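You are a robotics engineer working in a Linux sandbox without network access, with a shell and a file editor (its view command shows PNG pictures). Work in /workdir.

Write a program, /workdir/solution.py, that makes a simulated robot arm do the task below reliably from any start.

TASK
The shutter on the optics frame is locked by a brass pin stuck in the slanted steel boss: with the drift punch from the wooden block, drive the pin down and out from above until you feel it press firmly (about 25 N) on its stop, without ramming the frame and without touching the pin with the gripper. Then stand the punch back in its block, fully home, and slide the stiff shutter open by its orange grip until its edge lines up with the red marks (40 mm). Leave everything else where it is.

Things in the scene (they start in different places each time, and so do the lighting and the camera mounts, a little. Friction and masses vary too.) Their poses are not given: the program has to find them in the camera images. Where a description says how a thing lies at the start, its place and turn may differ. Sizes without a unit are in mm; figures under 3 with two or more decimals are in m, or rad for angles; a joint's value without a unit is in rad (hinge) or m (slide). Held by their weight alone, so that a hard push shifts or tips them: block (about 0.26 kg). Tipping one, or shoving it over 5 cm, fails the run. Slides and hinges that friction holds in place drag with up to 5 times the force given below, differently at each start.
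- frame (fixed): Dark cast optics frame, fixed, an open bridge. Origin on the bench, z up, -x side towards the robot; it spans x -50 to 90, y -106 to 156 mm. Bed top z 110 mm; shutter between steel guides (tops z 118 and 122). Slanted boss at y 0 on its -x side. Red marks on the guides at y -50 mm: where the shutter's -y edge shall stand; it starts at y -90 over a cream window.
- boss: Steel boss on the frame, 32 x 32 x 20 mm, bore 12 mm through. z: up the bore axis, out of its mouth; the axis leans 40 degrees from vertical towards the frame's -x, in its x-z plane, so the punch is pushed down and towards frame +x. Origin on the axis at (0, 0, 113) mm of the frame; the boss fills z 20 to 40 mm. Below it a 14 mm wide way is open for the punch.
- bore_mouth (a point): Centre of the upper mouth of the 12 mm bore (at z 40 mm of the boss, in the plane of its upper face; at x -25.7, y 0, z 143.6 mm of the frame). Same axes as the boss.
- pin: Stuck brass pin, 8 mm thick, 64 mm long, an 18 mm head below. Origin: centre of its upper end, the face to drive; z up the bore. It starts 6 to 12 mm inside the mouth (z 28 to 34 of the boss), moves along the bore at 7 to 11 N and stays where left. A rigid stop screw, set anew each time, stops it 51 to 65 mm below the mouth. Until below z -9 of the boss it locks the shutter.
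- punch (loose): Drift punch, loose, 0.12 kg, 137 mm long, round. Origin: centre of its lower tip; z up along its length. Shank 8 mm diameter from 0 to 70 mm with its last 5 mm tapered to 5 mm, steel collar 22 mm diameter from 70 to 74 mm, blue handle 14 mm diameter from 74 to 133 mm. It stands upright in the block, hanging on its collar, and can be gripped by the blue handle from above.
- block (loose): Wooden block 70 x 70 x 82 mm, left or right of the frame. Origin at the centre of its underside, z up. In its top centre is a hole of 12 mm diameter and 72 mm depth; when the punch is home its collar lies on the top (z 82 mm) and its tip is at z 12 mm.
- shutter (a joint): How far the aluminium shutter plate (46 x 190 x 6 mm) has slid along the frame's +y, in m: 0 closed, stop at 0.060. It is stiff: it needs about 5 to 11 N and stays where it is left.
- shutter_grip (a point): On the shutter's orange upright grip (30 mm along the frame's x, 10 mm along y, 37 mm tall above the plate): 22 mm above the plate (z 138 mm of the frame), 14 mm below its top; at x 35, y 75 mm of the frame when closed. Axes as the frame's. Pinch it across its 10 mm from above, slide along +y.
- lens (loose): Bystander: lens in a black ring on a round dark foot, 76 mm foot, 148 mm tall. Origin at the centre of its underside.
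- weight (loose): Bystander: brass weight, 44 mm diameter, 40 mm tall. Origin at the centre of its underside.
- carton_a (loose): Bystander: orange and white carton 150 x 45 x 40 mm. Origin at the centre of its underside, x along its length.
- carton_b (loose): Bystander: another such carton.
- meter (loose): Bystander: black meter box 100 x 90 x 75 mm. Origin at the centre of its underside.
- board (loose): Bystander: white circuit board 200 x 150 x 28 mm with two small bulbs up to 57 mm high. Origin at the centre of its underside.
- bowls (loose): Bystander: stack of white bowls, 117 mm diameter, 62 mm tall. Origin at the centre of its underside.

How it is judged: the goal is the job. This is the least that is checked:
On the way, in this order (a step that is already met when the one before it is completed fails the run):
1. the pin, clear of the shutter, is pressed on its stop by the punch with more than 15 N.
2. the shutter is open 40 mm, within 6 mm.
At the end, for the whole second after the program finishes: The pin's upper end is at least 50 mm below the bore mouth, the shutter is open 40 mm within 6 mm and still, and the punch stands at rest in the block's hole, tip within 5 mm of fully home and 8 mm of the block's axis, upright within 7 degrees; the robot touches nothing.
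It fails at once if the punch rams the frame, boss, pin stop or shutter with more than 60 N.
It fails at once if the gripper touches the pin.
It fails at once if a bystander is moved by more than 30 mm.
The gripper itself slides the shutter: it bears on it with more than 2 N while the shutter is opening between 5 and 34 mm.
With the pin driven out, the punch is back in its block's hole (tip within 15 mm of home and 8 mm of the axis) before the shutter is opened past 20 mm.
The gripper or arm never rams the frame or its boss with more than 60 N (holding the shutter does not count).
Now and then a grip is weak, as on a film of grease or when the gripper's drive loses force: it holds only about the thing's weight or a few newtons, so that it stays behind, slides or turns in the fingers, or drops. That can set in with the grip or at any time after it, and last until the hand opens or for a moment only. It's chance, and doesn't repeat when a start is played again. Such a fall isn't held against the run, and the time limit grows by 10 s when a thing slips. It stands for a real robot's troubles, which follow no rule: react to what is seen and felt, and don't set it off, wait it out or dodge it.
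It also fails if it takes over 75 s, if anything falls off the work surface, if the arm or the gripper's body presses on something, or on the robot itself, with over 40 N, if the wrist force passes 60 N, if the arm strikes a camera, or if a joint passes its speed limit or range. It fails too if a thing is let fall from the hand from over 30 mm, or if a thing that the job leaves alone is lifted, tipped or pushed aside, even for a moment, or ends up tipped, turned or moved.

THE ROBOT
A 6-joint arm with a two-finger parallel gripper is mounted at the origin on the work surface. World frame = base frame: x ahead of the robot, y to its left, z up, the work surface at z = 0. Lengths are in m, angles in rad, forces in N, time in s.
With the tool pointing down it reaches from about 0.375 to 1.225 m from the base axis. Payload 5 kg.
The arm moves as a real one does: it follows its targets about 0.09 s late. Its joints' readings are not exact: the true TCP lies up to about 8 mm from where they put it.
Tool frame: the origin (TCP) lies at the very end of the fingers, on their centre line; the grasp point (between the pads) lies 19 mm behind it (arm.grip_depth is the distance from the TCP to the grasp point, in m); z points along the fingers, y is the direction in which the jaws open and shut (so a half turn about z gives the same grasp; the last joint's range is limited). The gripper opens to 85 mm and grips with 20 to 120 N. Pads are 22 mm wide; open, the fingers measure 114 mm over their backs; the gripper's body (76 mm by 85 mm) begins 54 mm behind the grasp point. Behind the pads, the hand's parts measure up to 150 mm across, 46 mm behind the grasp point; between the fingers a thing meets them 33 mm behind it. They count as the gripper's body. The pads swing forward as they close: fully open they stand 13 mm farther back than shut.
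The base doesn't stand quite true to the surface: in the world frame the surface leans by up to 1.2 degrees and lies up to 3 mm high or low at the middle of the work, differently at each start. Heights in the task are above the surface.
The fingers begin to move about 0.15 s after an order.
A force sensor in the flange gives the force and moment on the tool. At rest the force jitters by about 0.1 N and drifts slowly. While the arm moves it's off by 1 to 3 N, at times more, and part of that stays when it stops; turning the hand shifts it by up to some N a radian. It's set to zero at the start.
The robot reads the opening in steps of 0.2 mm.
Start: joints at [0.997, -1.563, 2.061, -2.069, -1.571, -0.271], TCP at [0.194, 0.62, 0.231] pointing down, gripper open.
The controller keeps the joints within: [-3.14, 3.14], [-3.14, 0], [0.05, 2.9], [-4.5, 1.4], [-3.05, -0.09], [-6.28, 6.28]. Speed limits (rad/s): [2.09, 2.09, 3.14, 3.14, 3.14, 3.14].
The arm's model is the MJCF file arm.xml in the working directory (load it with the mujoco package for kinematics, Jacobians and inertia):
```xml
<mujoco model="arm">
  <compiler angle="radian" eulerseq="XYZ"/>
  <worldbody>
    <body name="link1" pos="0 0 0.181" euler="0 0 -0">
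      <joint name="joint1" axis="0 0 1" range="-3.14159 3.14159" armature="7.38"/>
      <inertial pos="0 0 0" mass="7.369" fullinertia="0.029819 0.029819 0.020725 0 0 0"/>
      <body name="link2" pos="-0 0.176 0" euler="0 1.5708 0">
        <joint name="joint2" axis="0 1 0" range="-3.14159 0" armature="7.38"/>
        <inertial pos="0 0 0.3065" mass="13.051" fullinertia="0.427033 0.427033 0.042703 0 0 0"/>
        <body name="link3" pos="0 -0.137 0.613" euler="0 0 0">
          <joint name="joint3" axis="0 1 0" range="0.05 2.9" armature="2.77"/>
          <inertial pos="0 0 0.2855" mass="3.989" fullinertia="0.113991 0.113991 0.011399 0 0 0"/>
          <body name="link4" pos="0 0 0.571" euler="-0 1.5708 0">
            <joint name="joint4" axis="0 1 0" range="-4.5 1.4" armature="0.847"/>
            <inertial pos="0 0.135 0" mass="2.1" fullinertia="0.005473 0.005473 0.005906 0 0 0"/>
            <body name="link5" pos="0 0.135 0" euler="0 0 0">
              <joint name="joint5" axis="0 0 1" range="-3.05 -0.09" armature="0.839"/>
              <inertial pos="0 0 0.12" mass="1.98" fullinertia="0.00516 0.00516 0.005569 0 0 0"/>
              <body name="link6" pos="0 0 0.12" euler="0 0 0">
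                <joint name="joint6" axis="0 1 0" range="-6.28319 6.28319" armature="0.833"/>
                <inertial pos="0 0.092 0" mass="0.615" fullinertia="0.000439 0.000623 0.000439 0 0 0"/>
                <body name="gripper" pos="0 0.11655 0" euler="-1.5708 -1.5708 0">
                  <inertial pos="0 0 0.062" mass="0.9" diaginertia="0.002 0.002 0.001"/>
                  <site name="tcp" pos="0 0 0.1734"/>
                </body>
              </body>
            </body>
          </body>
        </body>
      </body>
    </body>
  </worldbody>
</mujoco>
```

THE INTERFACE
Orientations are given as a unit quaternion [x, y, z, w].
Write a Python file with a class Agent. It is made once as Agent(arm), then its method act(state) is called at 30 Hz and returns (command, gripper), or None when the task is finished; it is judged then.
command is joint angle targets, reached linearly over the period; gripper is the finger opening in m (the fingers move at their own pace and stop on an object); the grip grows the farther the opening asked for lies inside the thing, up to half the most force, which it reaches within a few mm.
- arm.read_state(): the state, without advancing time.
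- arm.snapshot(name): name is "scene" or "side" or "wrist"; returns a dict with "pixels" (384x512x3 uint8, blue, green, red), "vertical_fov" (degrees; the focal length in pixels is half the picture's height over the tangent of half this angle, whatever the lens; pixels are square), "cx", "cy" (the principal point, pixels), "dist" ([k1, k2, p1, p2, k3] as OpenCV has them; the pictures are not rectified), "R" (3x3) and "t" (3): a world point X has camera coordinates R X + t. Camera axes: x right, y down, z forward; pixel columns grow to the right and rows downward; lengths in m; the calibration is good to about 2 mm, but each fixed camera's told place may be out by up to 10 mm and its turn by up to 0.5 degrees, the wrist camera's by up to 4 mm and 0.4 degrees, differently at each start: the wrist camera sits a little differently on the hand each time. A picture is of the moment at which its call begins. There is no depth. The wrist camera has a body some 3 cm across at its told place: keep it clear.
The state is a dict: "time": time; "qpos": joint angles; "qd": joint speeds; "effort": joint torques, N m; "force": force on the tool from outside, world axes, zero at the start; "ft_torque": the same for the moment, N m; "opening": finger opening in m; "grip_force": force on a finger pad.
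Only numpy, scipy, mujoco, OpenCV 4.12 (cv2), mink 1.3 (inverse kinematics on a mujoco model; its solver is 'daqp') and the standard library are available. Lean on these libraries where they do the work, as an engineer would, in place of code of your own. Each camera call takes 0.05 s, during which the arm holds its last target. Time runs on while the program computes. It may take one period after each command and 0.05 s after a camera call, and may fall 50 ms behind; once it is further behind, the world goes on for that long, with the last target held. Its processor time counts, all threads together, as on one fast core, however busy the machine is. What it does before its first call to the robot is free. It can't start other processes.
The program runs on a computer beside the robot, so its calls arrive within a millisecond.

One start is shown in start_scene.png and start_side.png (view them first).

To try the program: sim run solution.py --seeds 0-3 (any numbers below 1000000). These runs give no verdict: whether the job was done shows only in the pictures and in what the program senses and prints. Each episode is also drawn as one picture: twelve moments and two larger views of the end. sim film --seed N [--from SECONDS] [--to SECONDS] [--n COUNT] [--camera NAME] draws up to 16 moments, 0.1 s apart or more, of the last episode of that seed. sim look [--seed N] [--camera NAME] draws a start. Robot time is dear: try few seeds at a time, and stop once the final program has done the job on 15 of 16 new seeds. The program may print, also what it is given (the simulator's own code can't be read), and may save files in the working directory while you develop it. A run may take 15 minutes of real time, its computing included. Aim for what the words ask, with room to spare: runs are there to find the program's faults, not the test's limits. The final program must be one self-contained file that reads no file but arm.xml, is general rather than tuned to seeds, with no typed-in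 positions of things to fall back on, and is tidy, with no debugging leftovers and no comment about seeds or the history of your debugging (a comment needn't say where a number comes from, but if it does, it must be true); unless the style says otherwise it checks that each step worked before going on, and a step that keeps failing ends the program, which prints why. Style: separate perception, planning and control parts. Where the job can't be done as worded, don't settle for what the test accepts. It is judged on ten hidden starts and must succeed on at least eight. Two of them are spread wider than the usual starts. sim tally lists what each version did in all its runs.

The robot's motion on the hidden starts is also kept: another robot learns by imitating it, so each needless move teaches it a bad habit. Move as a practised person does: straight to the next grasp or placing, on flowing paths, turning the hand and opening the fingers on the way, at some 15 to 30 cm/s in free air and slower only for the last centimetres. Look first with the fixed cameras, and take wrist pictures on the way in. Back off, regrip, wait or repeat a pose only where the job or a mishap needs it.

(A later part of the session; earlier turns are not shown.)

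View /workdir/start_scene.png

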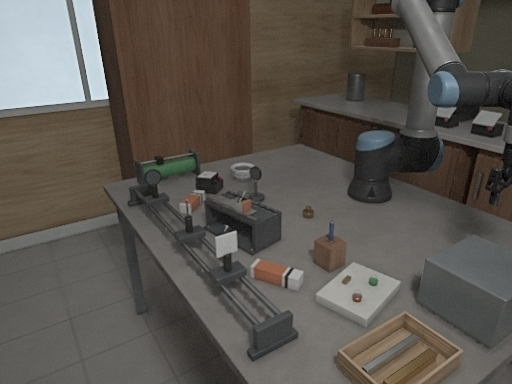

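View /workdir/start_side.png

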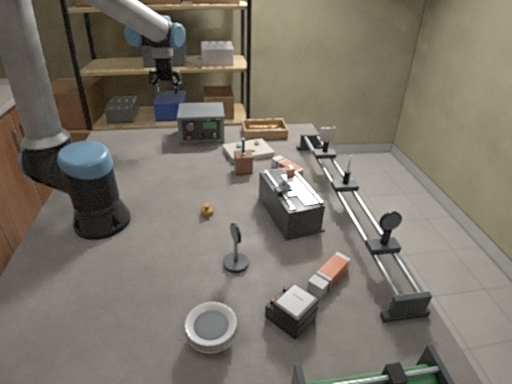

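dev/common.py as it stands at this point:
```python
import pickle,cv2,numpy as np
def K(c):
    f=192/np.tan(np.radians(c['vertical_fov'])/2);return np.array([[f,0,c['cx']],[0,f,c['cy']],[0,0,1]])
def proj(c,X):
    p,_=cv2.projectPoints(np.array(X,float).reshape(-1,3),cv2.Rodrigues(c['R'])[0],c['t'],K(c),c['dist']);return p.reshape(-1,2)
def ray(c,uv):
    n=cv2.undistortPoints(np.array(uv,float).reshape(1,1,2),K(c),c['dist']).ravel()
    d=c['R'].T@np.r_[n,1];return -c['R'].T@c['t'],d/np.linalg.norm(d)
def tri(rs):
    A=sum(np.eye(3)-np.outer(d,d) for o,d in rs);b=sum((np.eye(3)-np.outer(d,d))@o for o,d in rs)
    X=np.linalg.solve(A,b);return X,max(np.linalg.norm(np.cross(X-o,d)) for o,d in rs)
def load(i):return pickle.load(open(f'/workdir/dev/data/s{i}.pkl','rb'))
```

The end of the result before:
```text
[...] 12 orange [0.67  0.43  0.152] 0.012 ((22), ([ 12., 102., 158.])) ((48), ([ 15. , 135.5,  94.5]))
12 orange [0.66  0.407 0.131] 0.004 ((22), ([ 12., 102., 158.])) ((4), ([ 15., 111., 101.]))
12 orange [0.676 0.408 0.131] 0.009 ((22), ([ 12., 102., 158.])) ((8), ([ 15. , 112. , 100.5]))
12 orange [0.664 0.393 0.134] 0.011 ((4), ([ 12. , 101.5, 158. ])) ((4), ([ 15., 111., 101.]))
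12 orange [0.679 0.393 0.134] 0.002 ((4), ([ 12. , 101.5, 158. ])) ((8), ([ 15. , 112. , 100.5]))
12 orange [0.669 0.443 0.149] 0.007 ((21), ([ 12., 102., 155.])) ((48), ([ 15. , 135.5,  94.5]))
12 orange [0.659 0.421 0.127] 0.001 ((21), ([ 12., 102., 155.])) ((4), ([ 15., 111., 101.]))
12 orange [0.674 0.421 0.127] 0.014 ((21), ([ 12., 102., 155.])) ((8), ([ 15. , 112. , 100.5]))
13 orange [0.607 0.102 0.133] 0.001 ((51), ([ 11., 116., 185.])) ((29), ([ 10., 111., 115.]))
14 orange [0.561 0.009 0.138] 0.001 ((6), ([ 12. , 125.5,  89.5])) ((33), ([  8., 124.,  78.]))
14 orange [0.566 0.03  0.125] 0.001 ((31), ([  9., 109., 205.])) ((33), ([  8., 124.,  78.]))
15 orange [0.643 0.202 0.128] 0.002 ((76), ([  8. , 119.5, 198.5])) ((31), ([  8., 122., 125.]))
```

```bash
cd /workdir/dev; cat > c2.py <<'E'
from common import *
for cam in('scene','side'):
  T=[]
  for i in range(16):
    c=load(i)[cam];im=cv2.GaussianBlur(c['pixels'].astype('f4'),(0,0),.7);b,g,r=cv2.split(im);s=b+g+r+30
    bl=(b-np.maximum(r,g)*.5-np.minimum(r,g)*.5)/s; og=(r-g)/s
    o=np.dstack([bl*255/.15,0*bl+im.mean(2)*.25,(og-.03)*255/.15]).clip(0,255).astype('u1')
    u,v=proj(c,[.6,0.05,.06])[0].astype(int)
    T.append(cv2.resize(o[v-90:v+90,u-125:u+125],None,fx=2,fy=2,interpolation=cv2.INTER_NEAREST))
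  cv2.imwrite(f'{cam}.png',np.vstack([np.hstack(T[i*4:i*4+4]) for i in range(4)]))
E
python c2.py
```

View /workdir/dev/side.png

View /workdir/dev/scene.png

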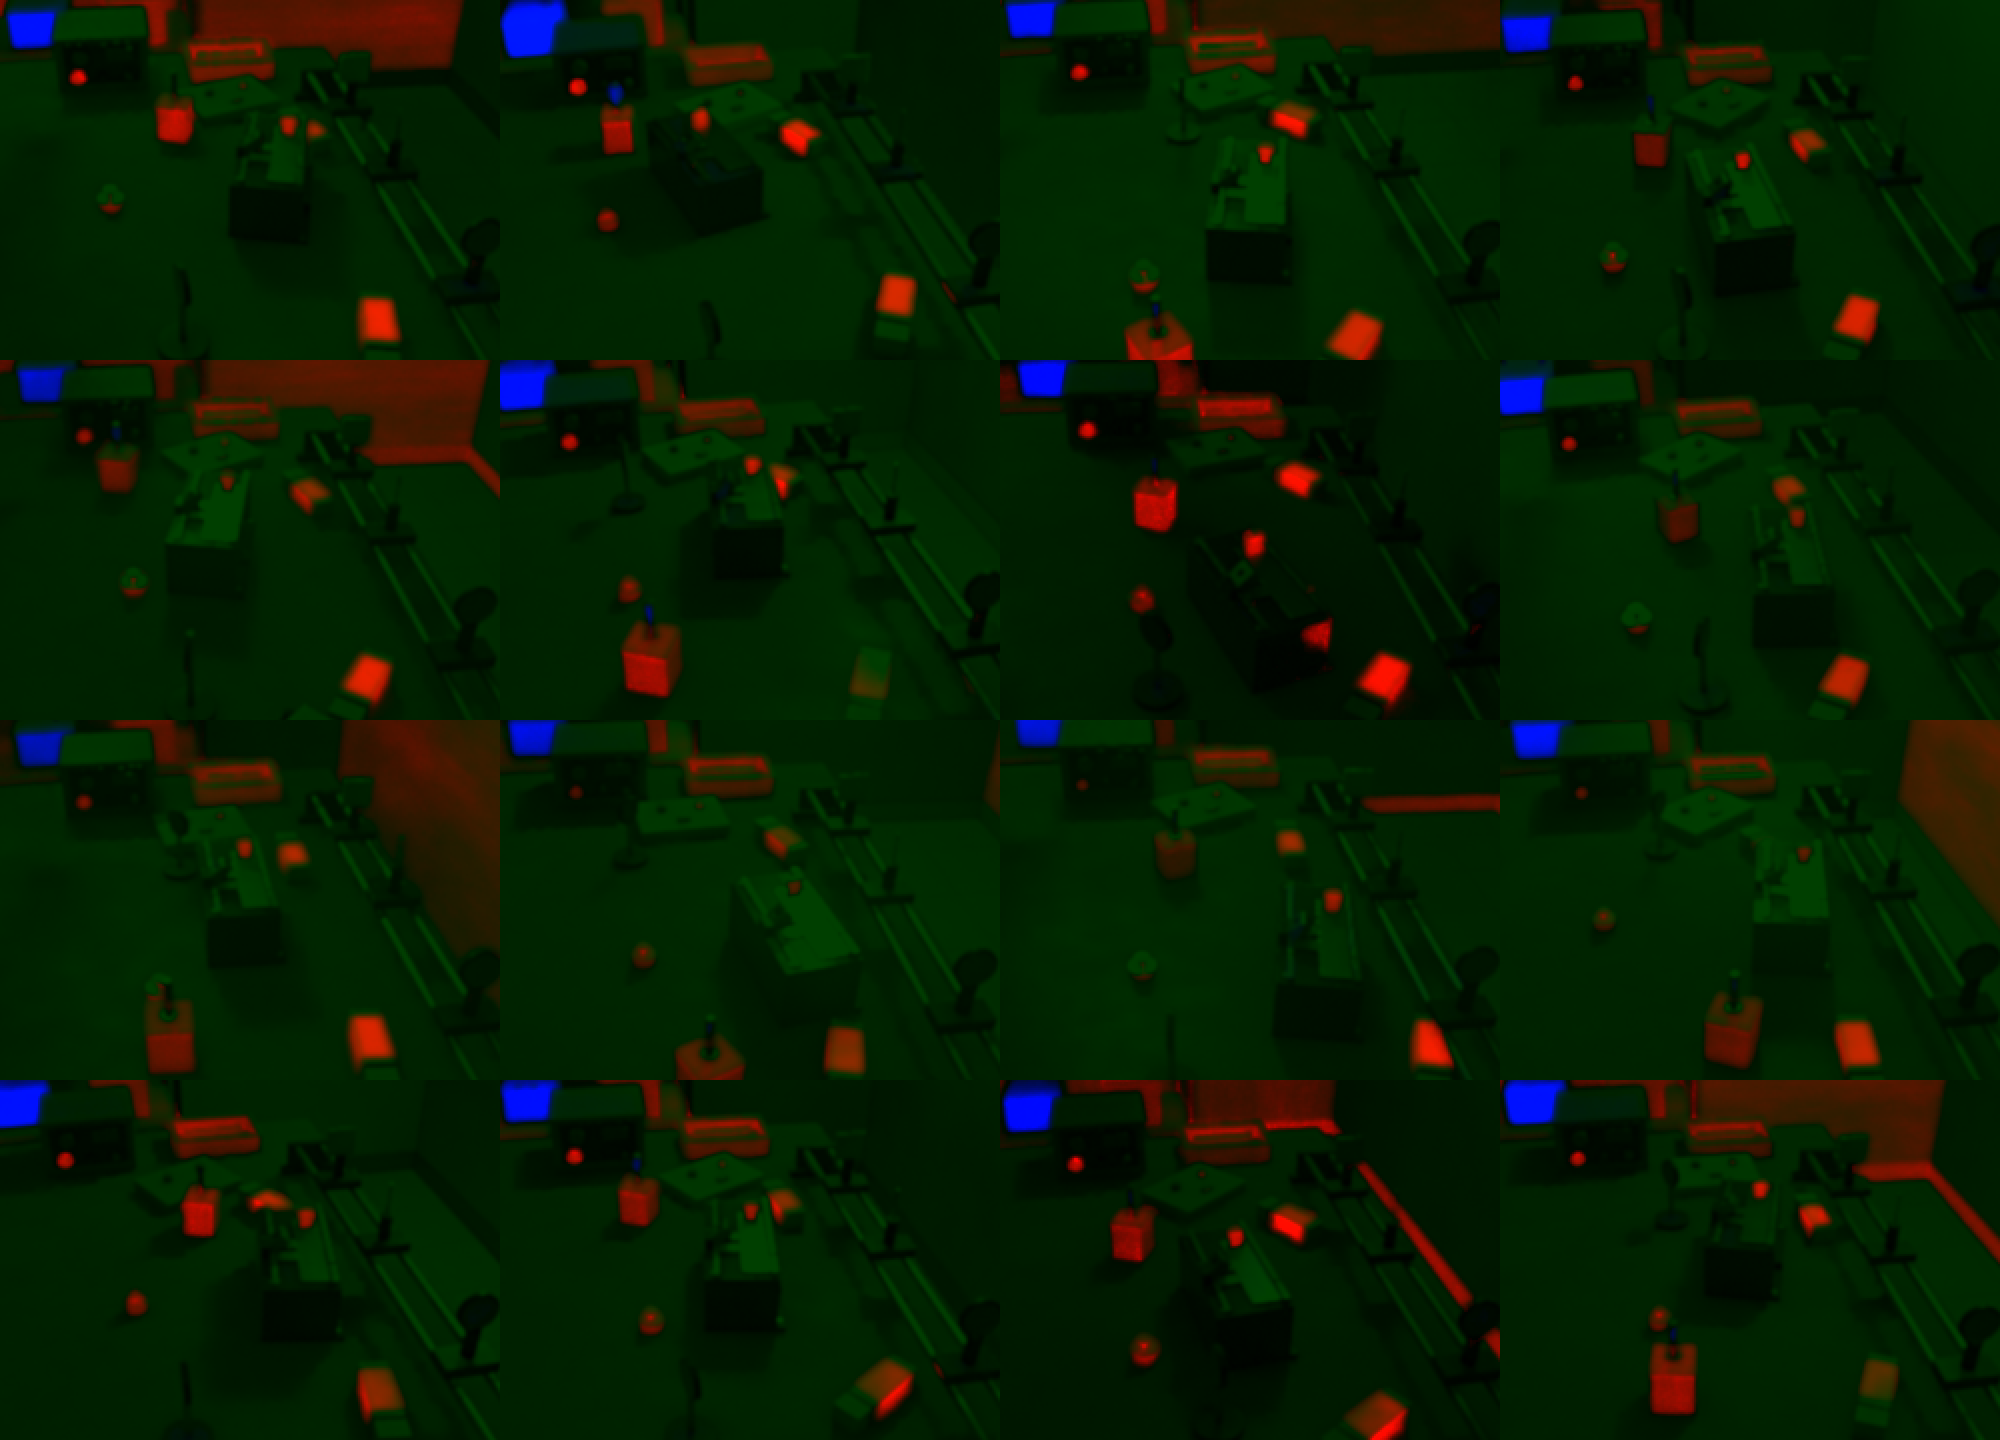

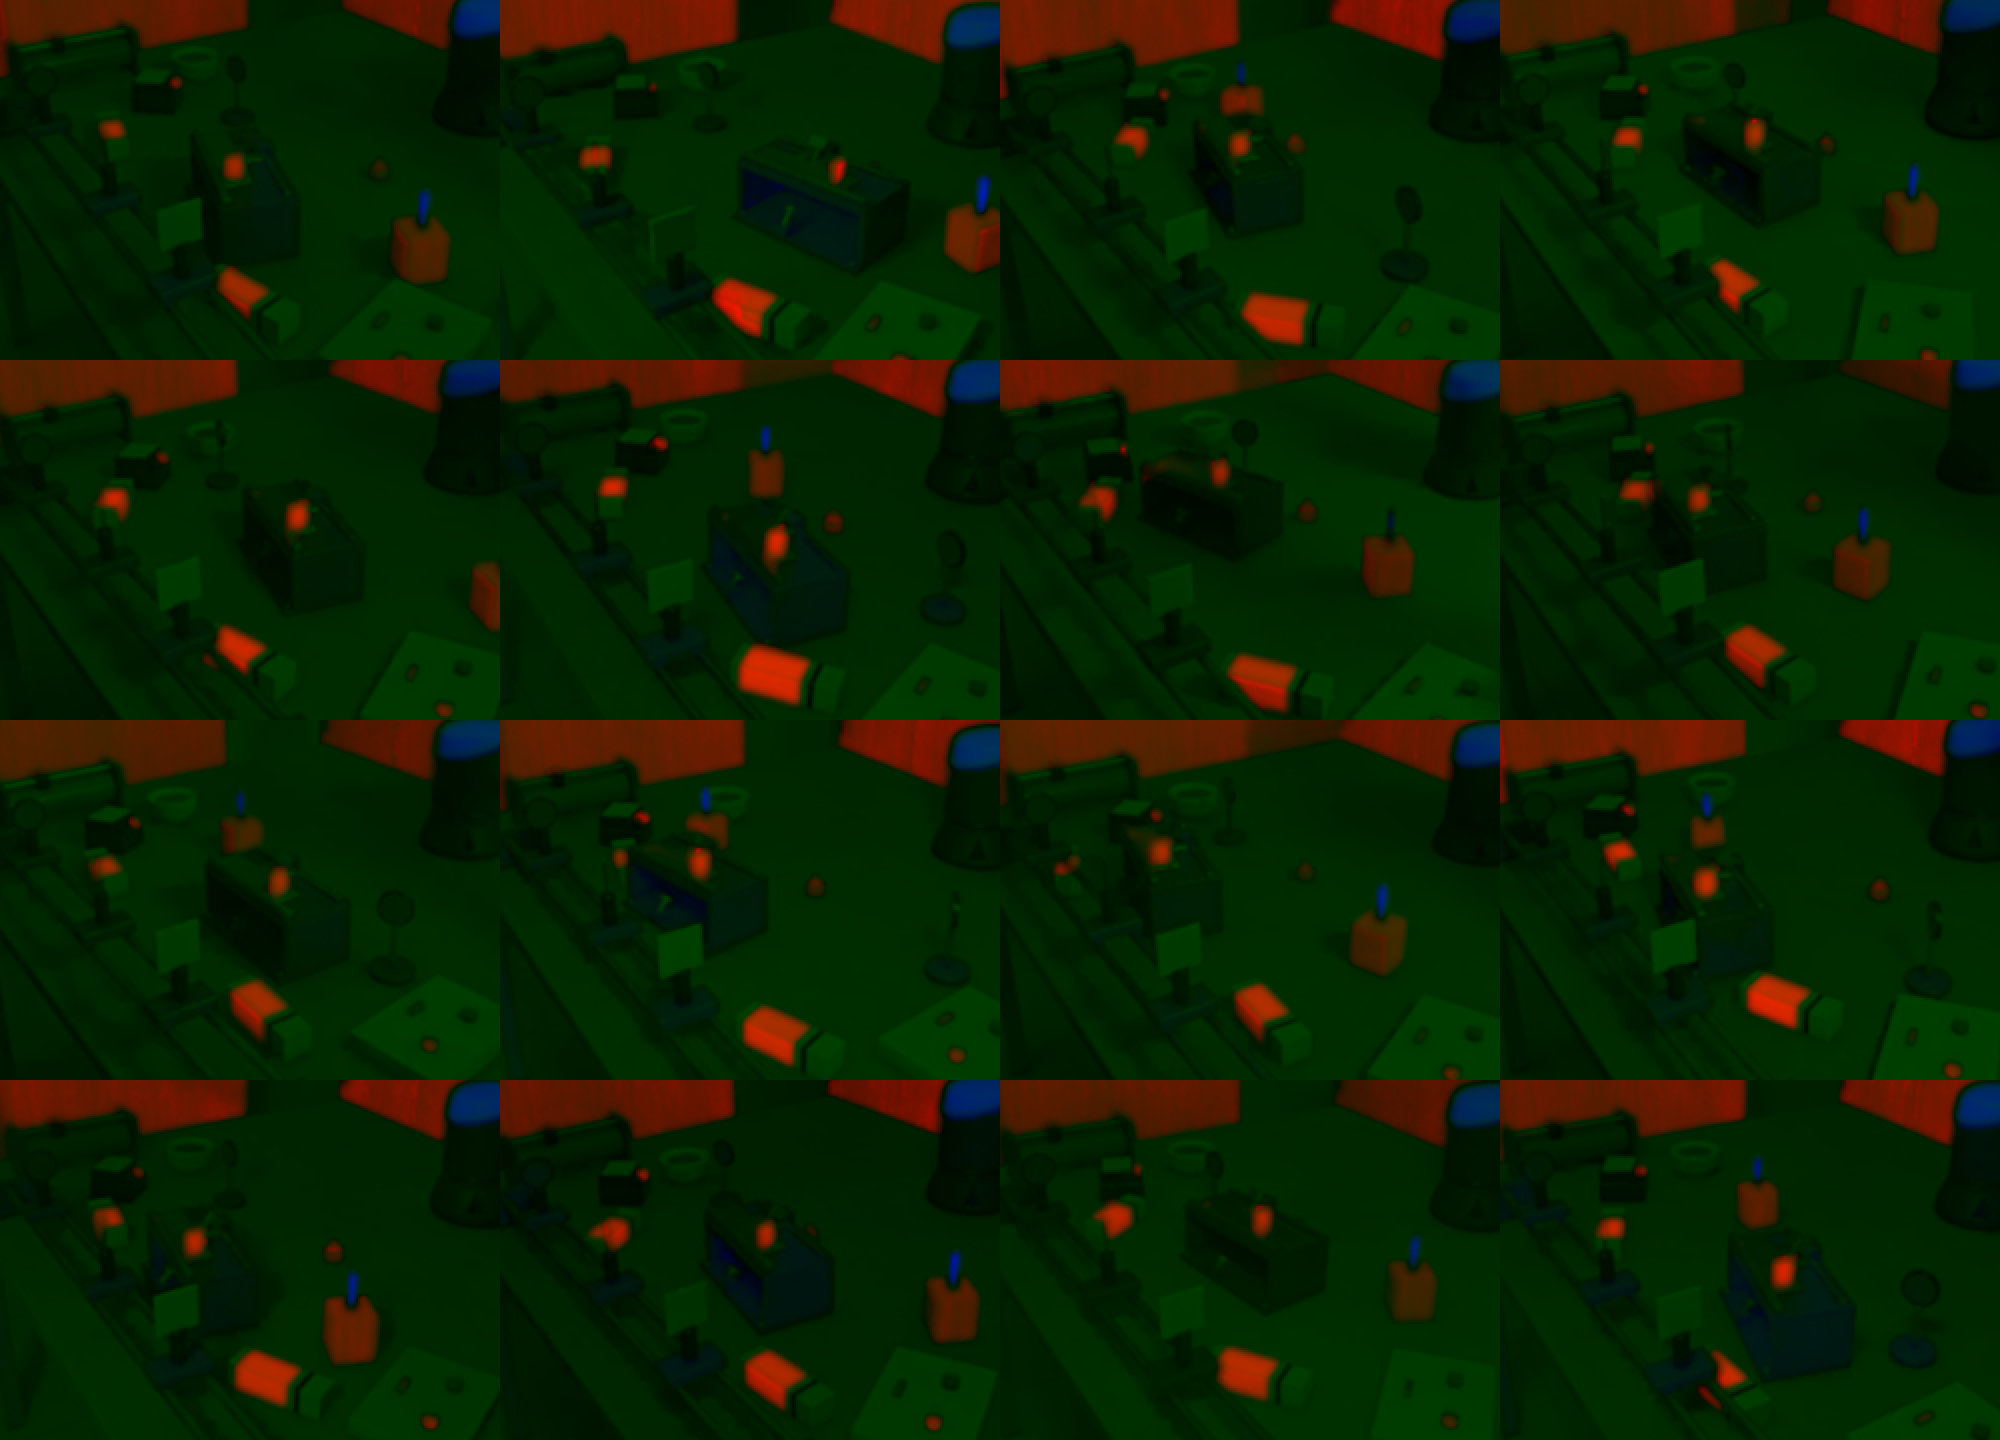

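```bash
cd /workdir/dev; cat > coarse0.py <<'E'
import sys;sys.path.insert(0,'/workdir/dev')
from common import *
from scipy.ndimage import map_coordinates
def chroma(im):
    b,g,r=cv2.split(im.astype('f4'));s=b+g+r+30
    return (r-g)/s,(b-(r+g)/2)/s
G=lambda a,s:cv2.GaussianBlur(a,(0,0),s)
def pj(c,X):
    P=X@c['R'].T+c['t'];n=P[...,:2]/P[...,2:];r=(n*n).sum(-1,keepdims=True);k=K(c)
    return n*(1+c['dist'][0]*r)*k[0,0]+k[:2,2]
def samp(a,uv):return map_coordinates(a,[uv[...,1],uv[...,0]],order=1)
def coarse(d):
    xs,ys=np.meshgrid(np.arange(.25,1,.005),np.arange(-.6,.6,.005))
    P=lambda z:np.dstack([xs,ys,0*xs+z])
    g=[];w=[];bl=[]
    for cam in('scene','side'):
        c=d[cam];wa,b=chroma(c['pixels'])
        g.append(samp(cv2.dilate(G(wa,1.5)-G(wa,5),np.ones((3,3))),pj(c,P(.135))).clip(0,.04))
        w.append(samp(G(np.clip((wa-np.median(wa))/.05,0,1),3),pj(c,P(.05))))
        bl.append(samp(cv2.dilate(G(b,1.2)-G(b,4),np.ones((3,3))),pj(c,P(.118))).clip(0,.04))
    S=G(g[0]*g[1],1);B=G(w[0]*w[1]*(bl[0]+.003)*(bl[1]+.003),1)
    o=[]
    for A in(S,B):
        k=np.unravel_index(A.argmax(),A.shape);p=np.array([xs[k],ys[k]]);A2=A*(np.hypot(xs-p[0],ys-p[1])>.05);o.append((p,A2.max()/A.max()))
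    return o
if __name__=='__main__':
    np.set_printoptions(precision=3,suppress=True)
    for i in range(16):print(i,coarse(load(i)))
E
python coarse0.py
```

```text
0 [(array([0.675, 0.12 ]), np.float32(0.50752556)), (array([0.49, 0.35]), np.float32(0.17270936))]
1 [(array([0.535, 0.195]), np.float32(0.43867013)), (array([0.375, 0.35 ]), np.float32(0.16465832))]
2 [(array([0.62, 0.04]), np.float32(0.50990653)), (array([ 0.4  , -0.305]), np.float32(0.34298816))]
3 [(array([0.575, 0.02 ]), np.float32(0.5382007)), (array([0.44, 0.27]), np.float32(0.07817468))]
4 [(array([0.565, 0.14 ]), np.float32(0.5784527)), (array([0.36, 0.4 ]), np.float32(0.25993595))]
5 [(array([0.63, 0.18]), np.float32(0.55572295)), (array([ 0.395, -0.235]), np.float32(0.30610964))]
6 [(array([ 0.58 , -0.085]), np.float32(0.6251557)), (array([0.435, 0.215]), np.float32(0.3011405))]
7 [(array([0.67 , 0.005]), np.float32(0.43659836)), (array([0.48 , 0.195]), np.float32(0.19068937))]
8 [(array([0.595, 0.13 ]), np.float32(0.6308001)), (array([ 0.43 , -0.245]), np.float32(0.20117943))]
9 [(array([ 0.66, -0.02]), np.float32(0.5762641)), (array([ 0.475, -0.355]), np.float32(0.52688104))]
10 [(array([ 0.715, -0.06 ]), np.float32(0.5409271)), (array([0.48 , 0.245]), np.float32(0.3032665))]
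11 [(array([0.7  , 0.085]), np.float32(0.44348413)), (array([ 0.515, -0.28 ]), np.float32(0.42246154))]
12 [(array([0.7 , 0.05]), np.float32(0.6958603)), (array([0.55 , 0.265]), np.float32(0.464271))]
13 [(array([0.61, 0.11]), np.float32(0.73172104)), (array([0.415, 0.34 ]), np.float32(0.2609917))]
14 [(array([0.565, 0.025]), np.float32(0.45638993)), (array([0.395, 0.225]), np.float32(0.1468153))]
15 [(array([0.645, 0.205]), np.float32(0.4130163)), (array([ 0.435, -0.195]), np.float32(0.112295754))]
```

```bash
cd /workdir/dev; cat > probe1.py <<'E'
import sys;sys.path.insert(0,'/workdir/dev')
from coarse0 import *
import mujoco,mink,time
from scipy.spatial.transform import Rotation as Ro,Slerp
class Agent:
    def __init__(s,arm):
        s.arm=arm;s.m=mujoco.MjModel.from_xml_path('arm.xml');s.cfg=mink.Configuration(s.m)
        s.task=mink.FrameTask('tcp','site',1.,.3);s.g=s.run();s.log=[];s.op=.085
    def ik(s,p,R):
        s.task.set_target(mink.SE3.from_rotation_and_translation(mink.SO3.from_matrix(R),p))
        for _ in range(3):s.cfg.integrate_inplace(mink.solve_ik(s.cfg,[s.task],1.,'daqp',1e-9),1.)
        return s.cfg.q.copy()
    def move(s,p,R,T):
        sl=Slerp([0,1],Ro.from_matrix([s.R,R]));n=int(T*30)
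        for k in range(1,n+1):
            u=k/n;u=u**3*(10-15*u+6*u*u);yield s.ik(s.p+(p-s.p)*u,sl(u).as_matrix()),s.op
        s.p,s.R=p,R
        for k in range(8):yield s.cfg.q.copy(),s.op
        c=s.arm.snapshot('wrist');c['state']=s.arm.read_state();s.log.append(c)
    def run(s):
        d={n:s.arm.snapshot(n) for n in("scene","side")};(g,_),(b,_)=coarse(d)
        s.cfg.update(s.st['qpos']);T=s.cfg.get_transform_frame_to_world('tcp','site');s.p=T.translation();s.R=T.rotation().as_matrix()
        R0=np.array([[0,1,0],[1,0,0],[0,0,-1.]]);Rz=lambda a:Ro.from_euler('z',a,degrees=True).as_matrix();Ry=lambda a:Ro.from_euler('y',a,degrees=True).as_matrix()
        yield from s.move(np.r_[b,.25],R0,2.5)
        yield from s.move(np.r_[b,.17],R0,.7)
        yield from s.move(np.r_[b,.25],R0,.7)
        m=np.r_[g+[-.06,-.075],.144]
        yield from s.move(m+[0,0,.12],R0,1.5)
        a=Ry(-40)@[0,0,1]
        yield from s.move(m+a*.16,Ry(-40)@R0,1.3)
        yield from s.move(m+a*.09,Ry(-40)@R0,.7)
        yield from s.move(m+a*.10,Ry(-40)@Rz(-90)@R0,1.6)
        yield from s.move(m+[0,0,.04],Rz(-90)@R0,1.3)
        yield from s.move(np.r_[g,.22],Rz(-90)@R0,1.)
        yield from s.move(np.r_[g,.2],Rz(90)@R0,2.6)
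        pickle.dump(s.log,open('/workdir/dev/data/p.pkl','wb'))
    def act(s,st):
        s.st=st;return next(s.g,None)
E
cd ..; for s in 2 0; do sim run dev/probe1.py --seeds $s; mv dev/data/p.pkl dev/data/p$s.pkl; done; cat > dev/show.py <<'E'
import pickle,cv2,sys,numpy as np
L=pickle.load(open(sys.argv[1],'rb'));L=[cv2.resize(L[int(k)]['pixels'],None,fx=2,fy=2,interpolation=cv2.INTER_CUBIC) for k in sys.argv[3].split(',')]
cv2.imwrite(sys.argv[2],np.vstack([np.hstack(L[i:i+2]) for i in range(0,len(L),2)]))
E
python dev/show.py dev/data/p2.pkl dev/a.png 0,1,3,4; python dev/show.py dev/data/p2.pkl dev/b.png 5,6,7,8
```

View /workdir/dev/a.png

View /workdir/dev/b.png

```text
seed 2: ran (18.47 s)
  peaks (forces smoothed over 0.04 s; joint_speed as a share of its limit): {'wrist_N': 2.38, 'joint_speed': 1.0}
seed 2 drawn, picture: /workdir/pics/film_18_2.png
1 run
seed 0: ran (18.47 s)
  peaks (forces smoothed over 0.04 s; joint_speed as a share of its limit): {'wrist_N': 1.29, 'joint_speed': 0.72}
seed 0 drawn, picture: /workdir/pics/film_19_0.png
1 run
```

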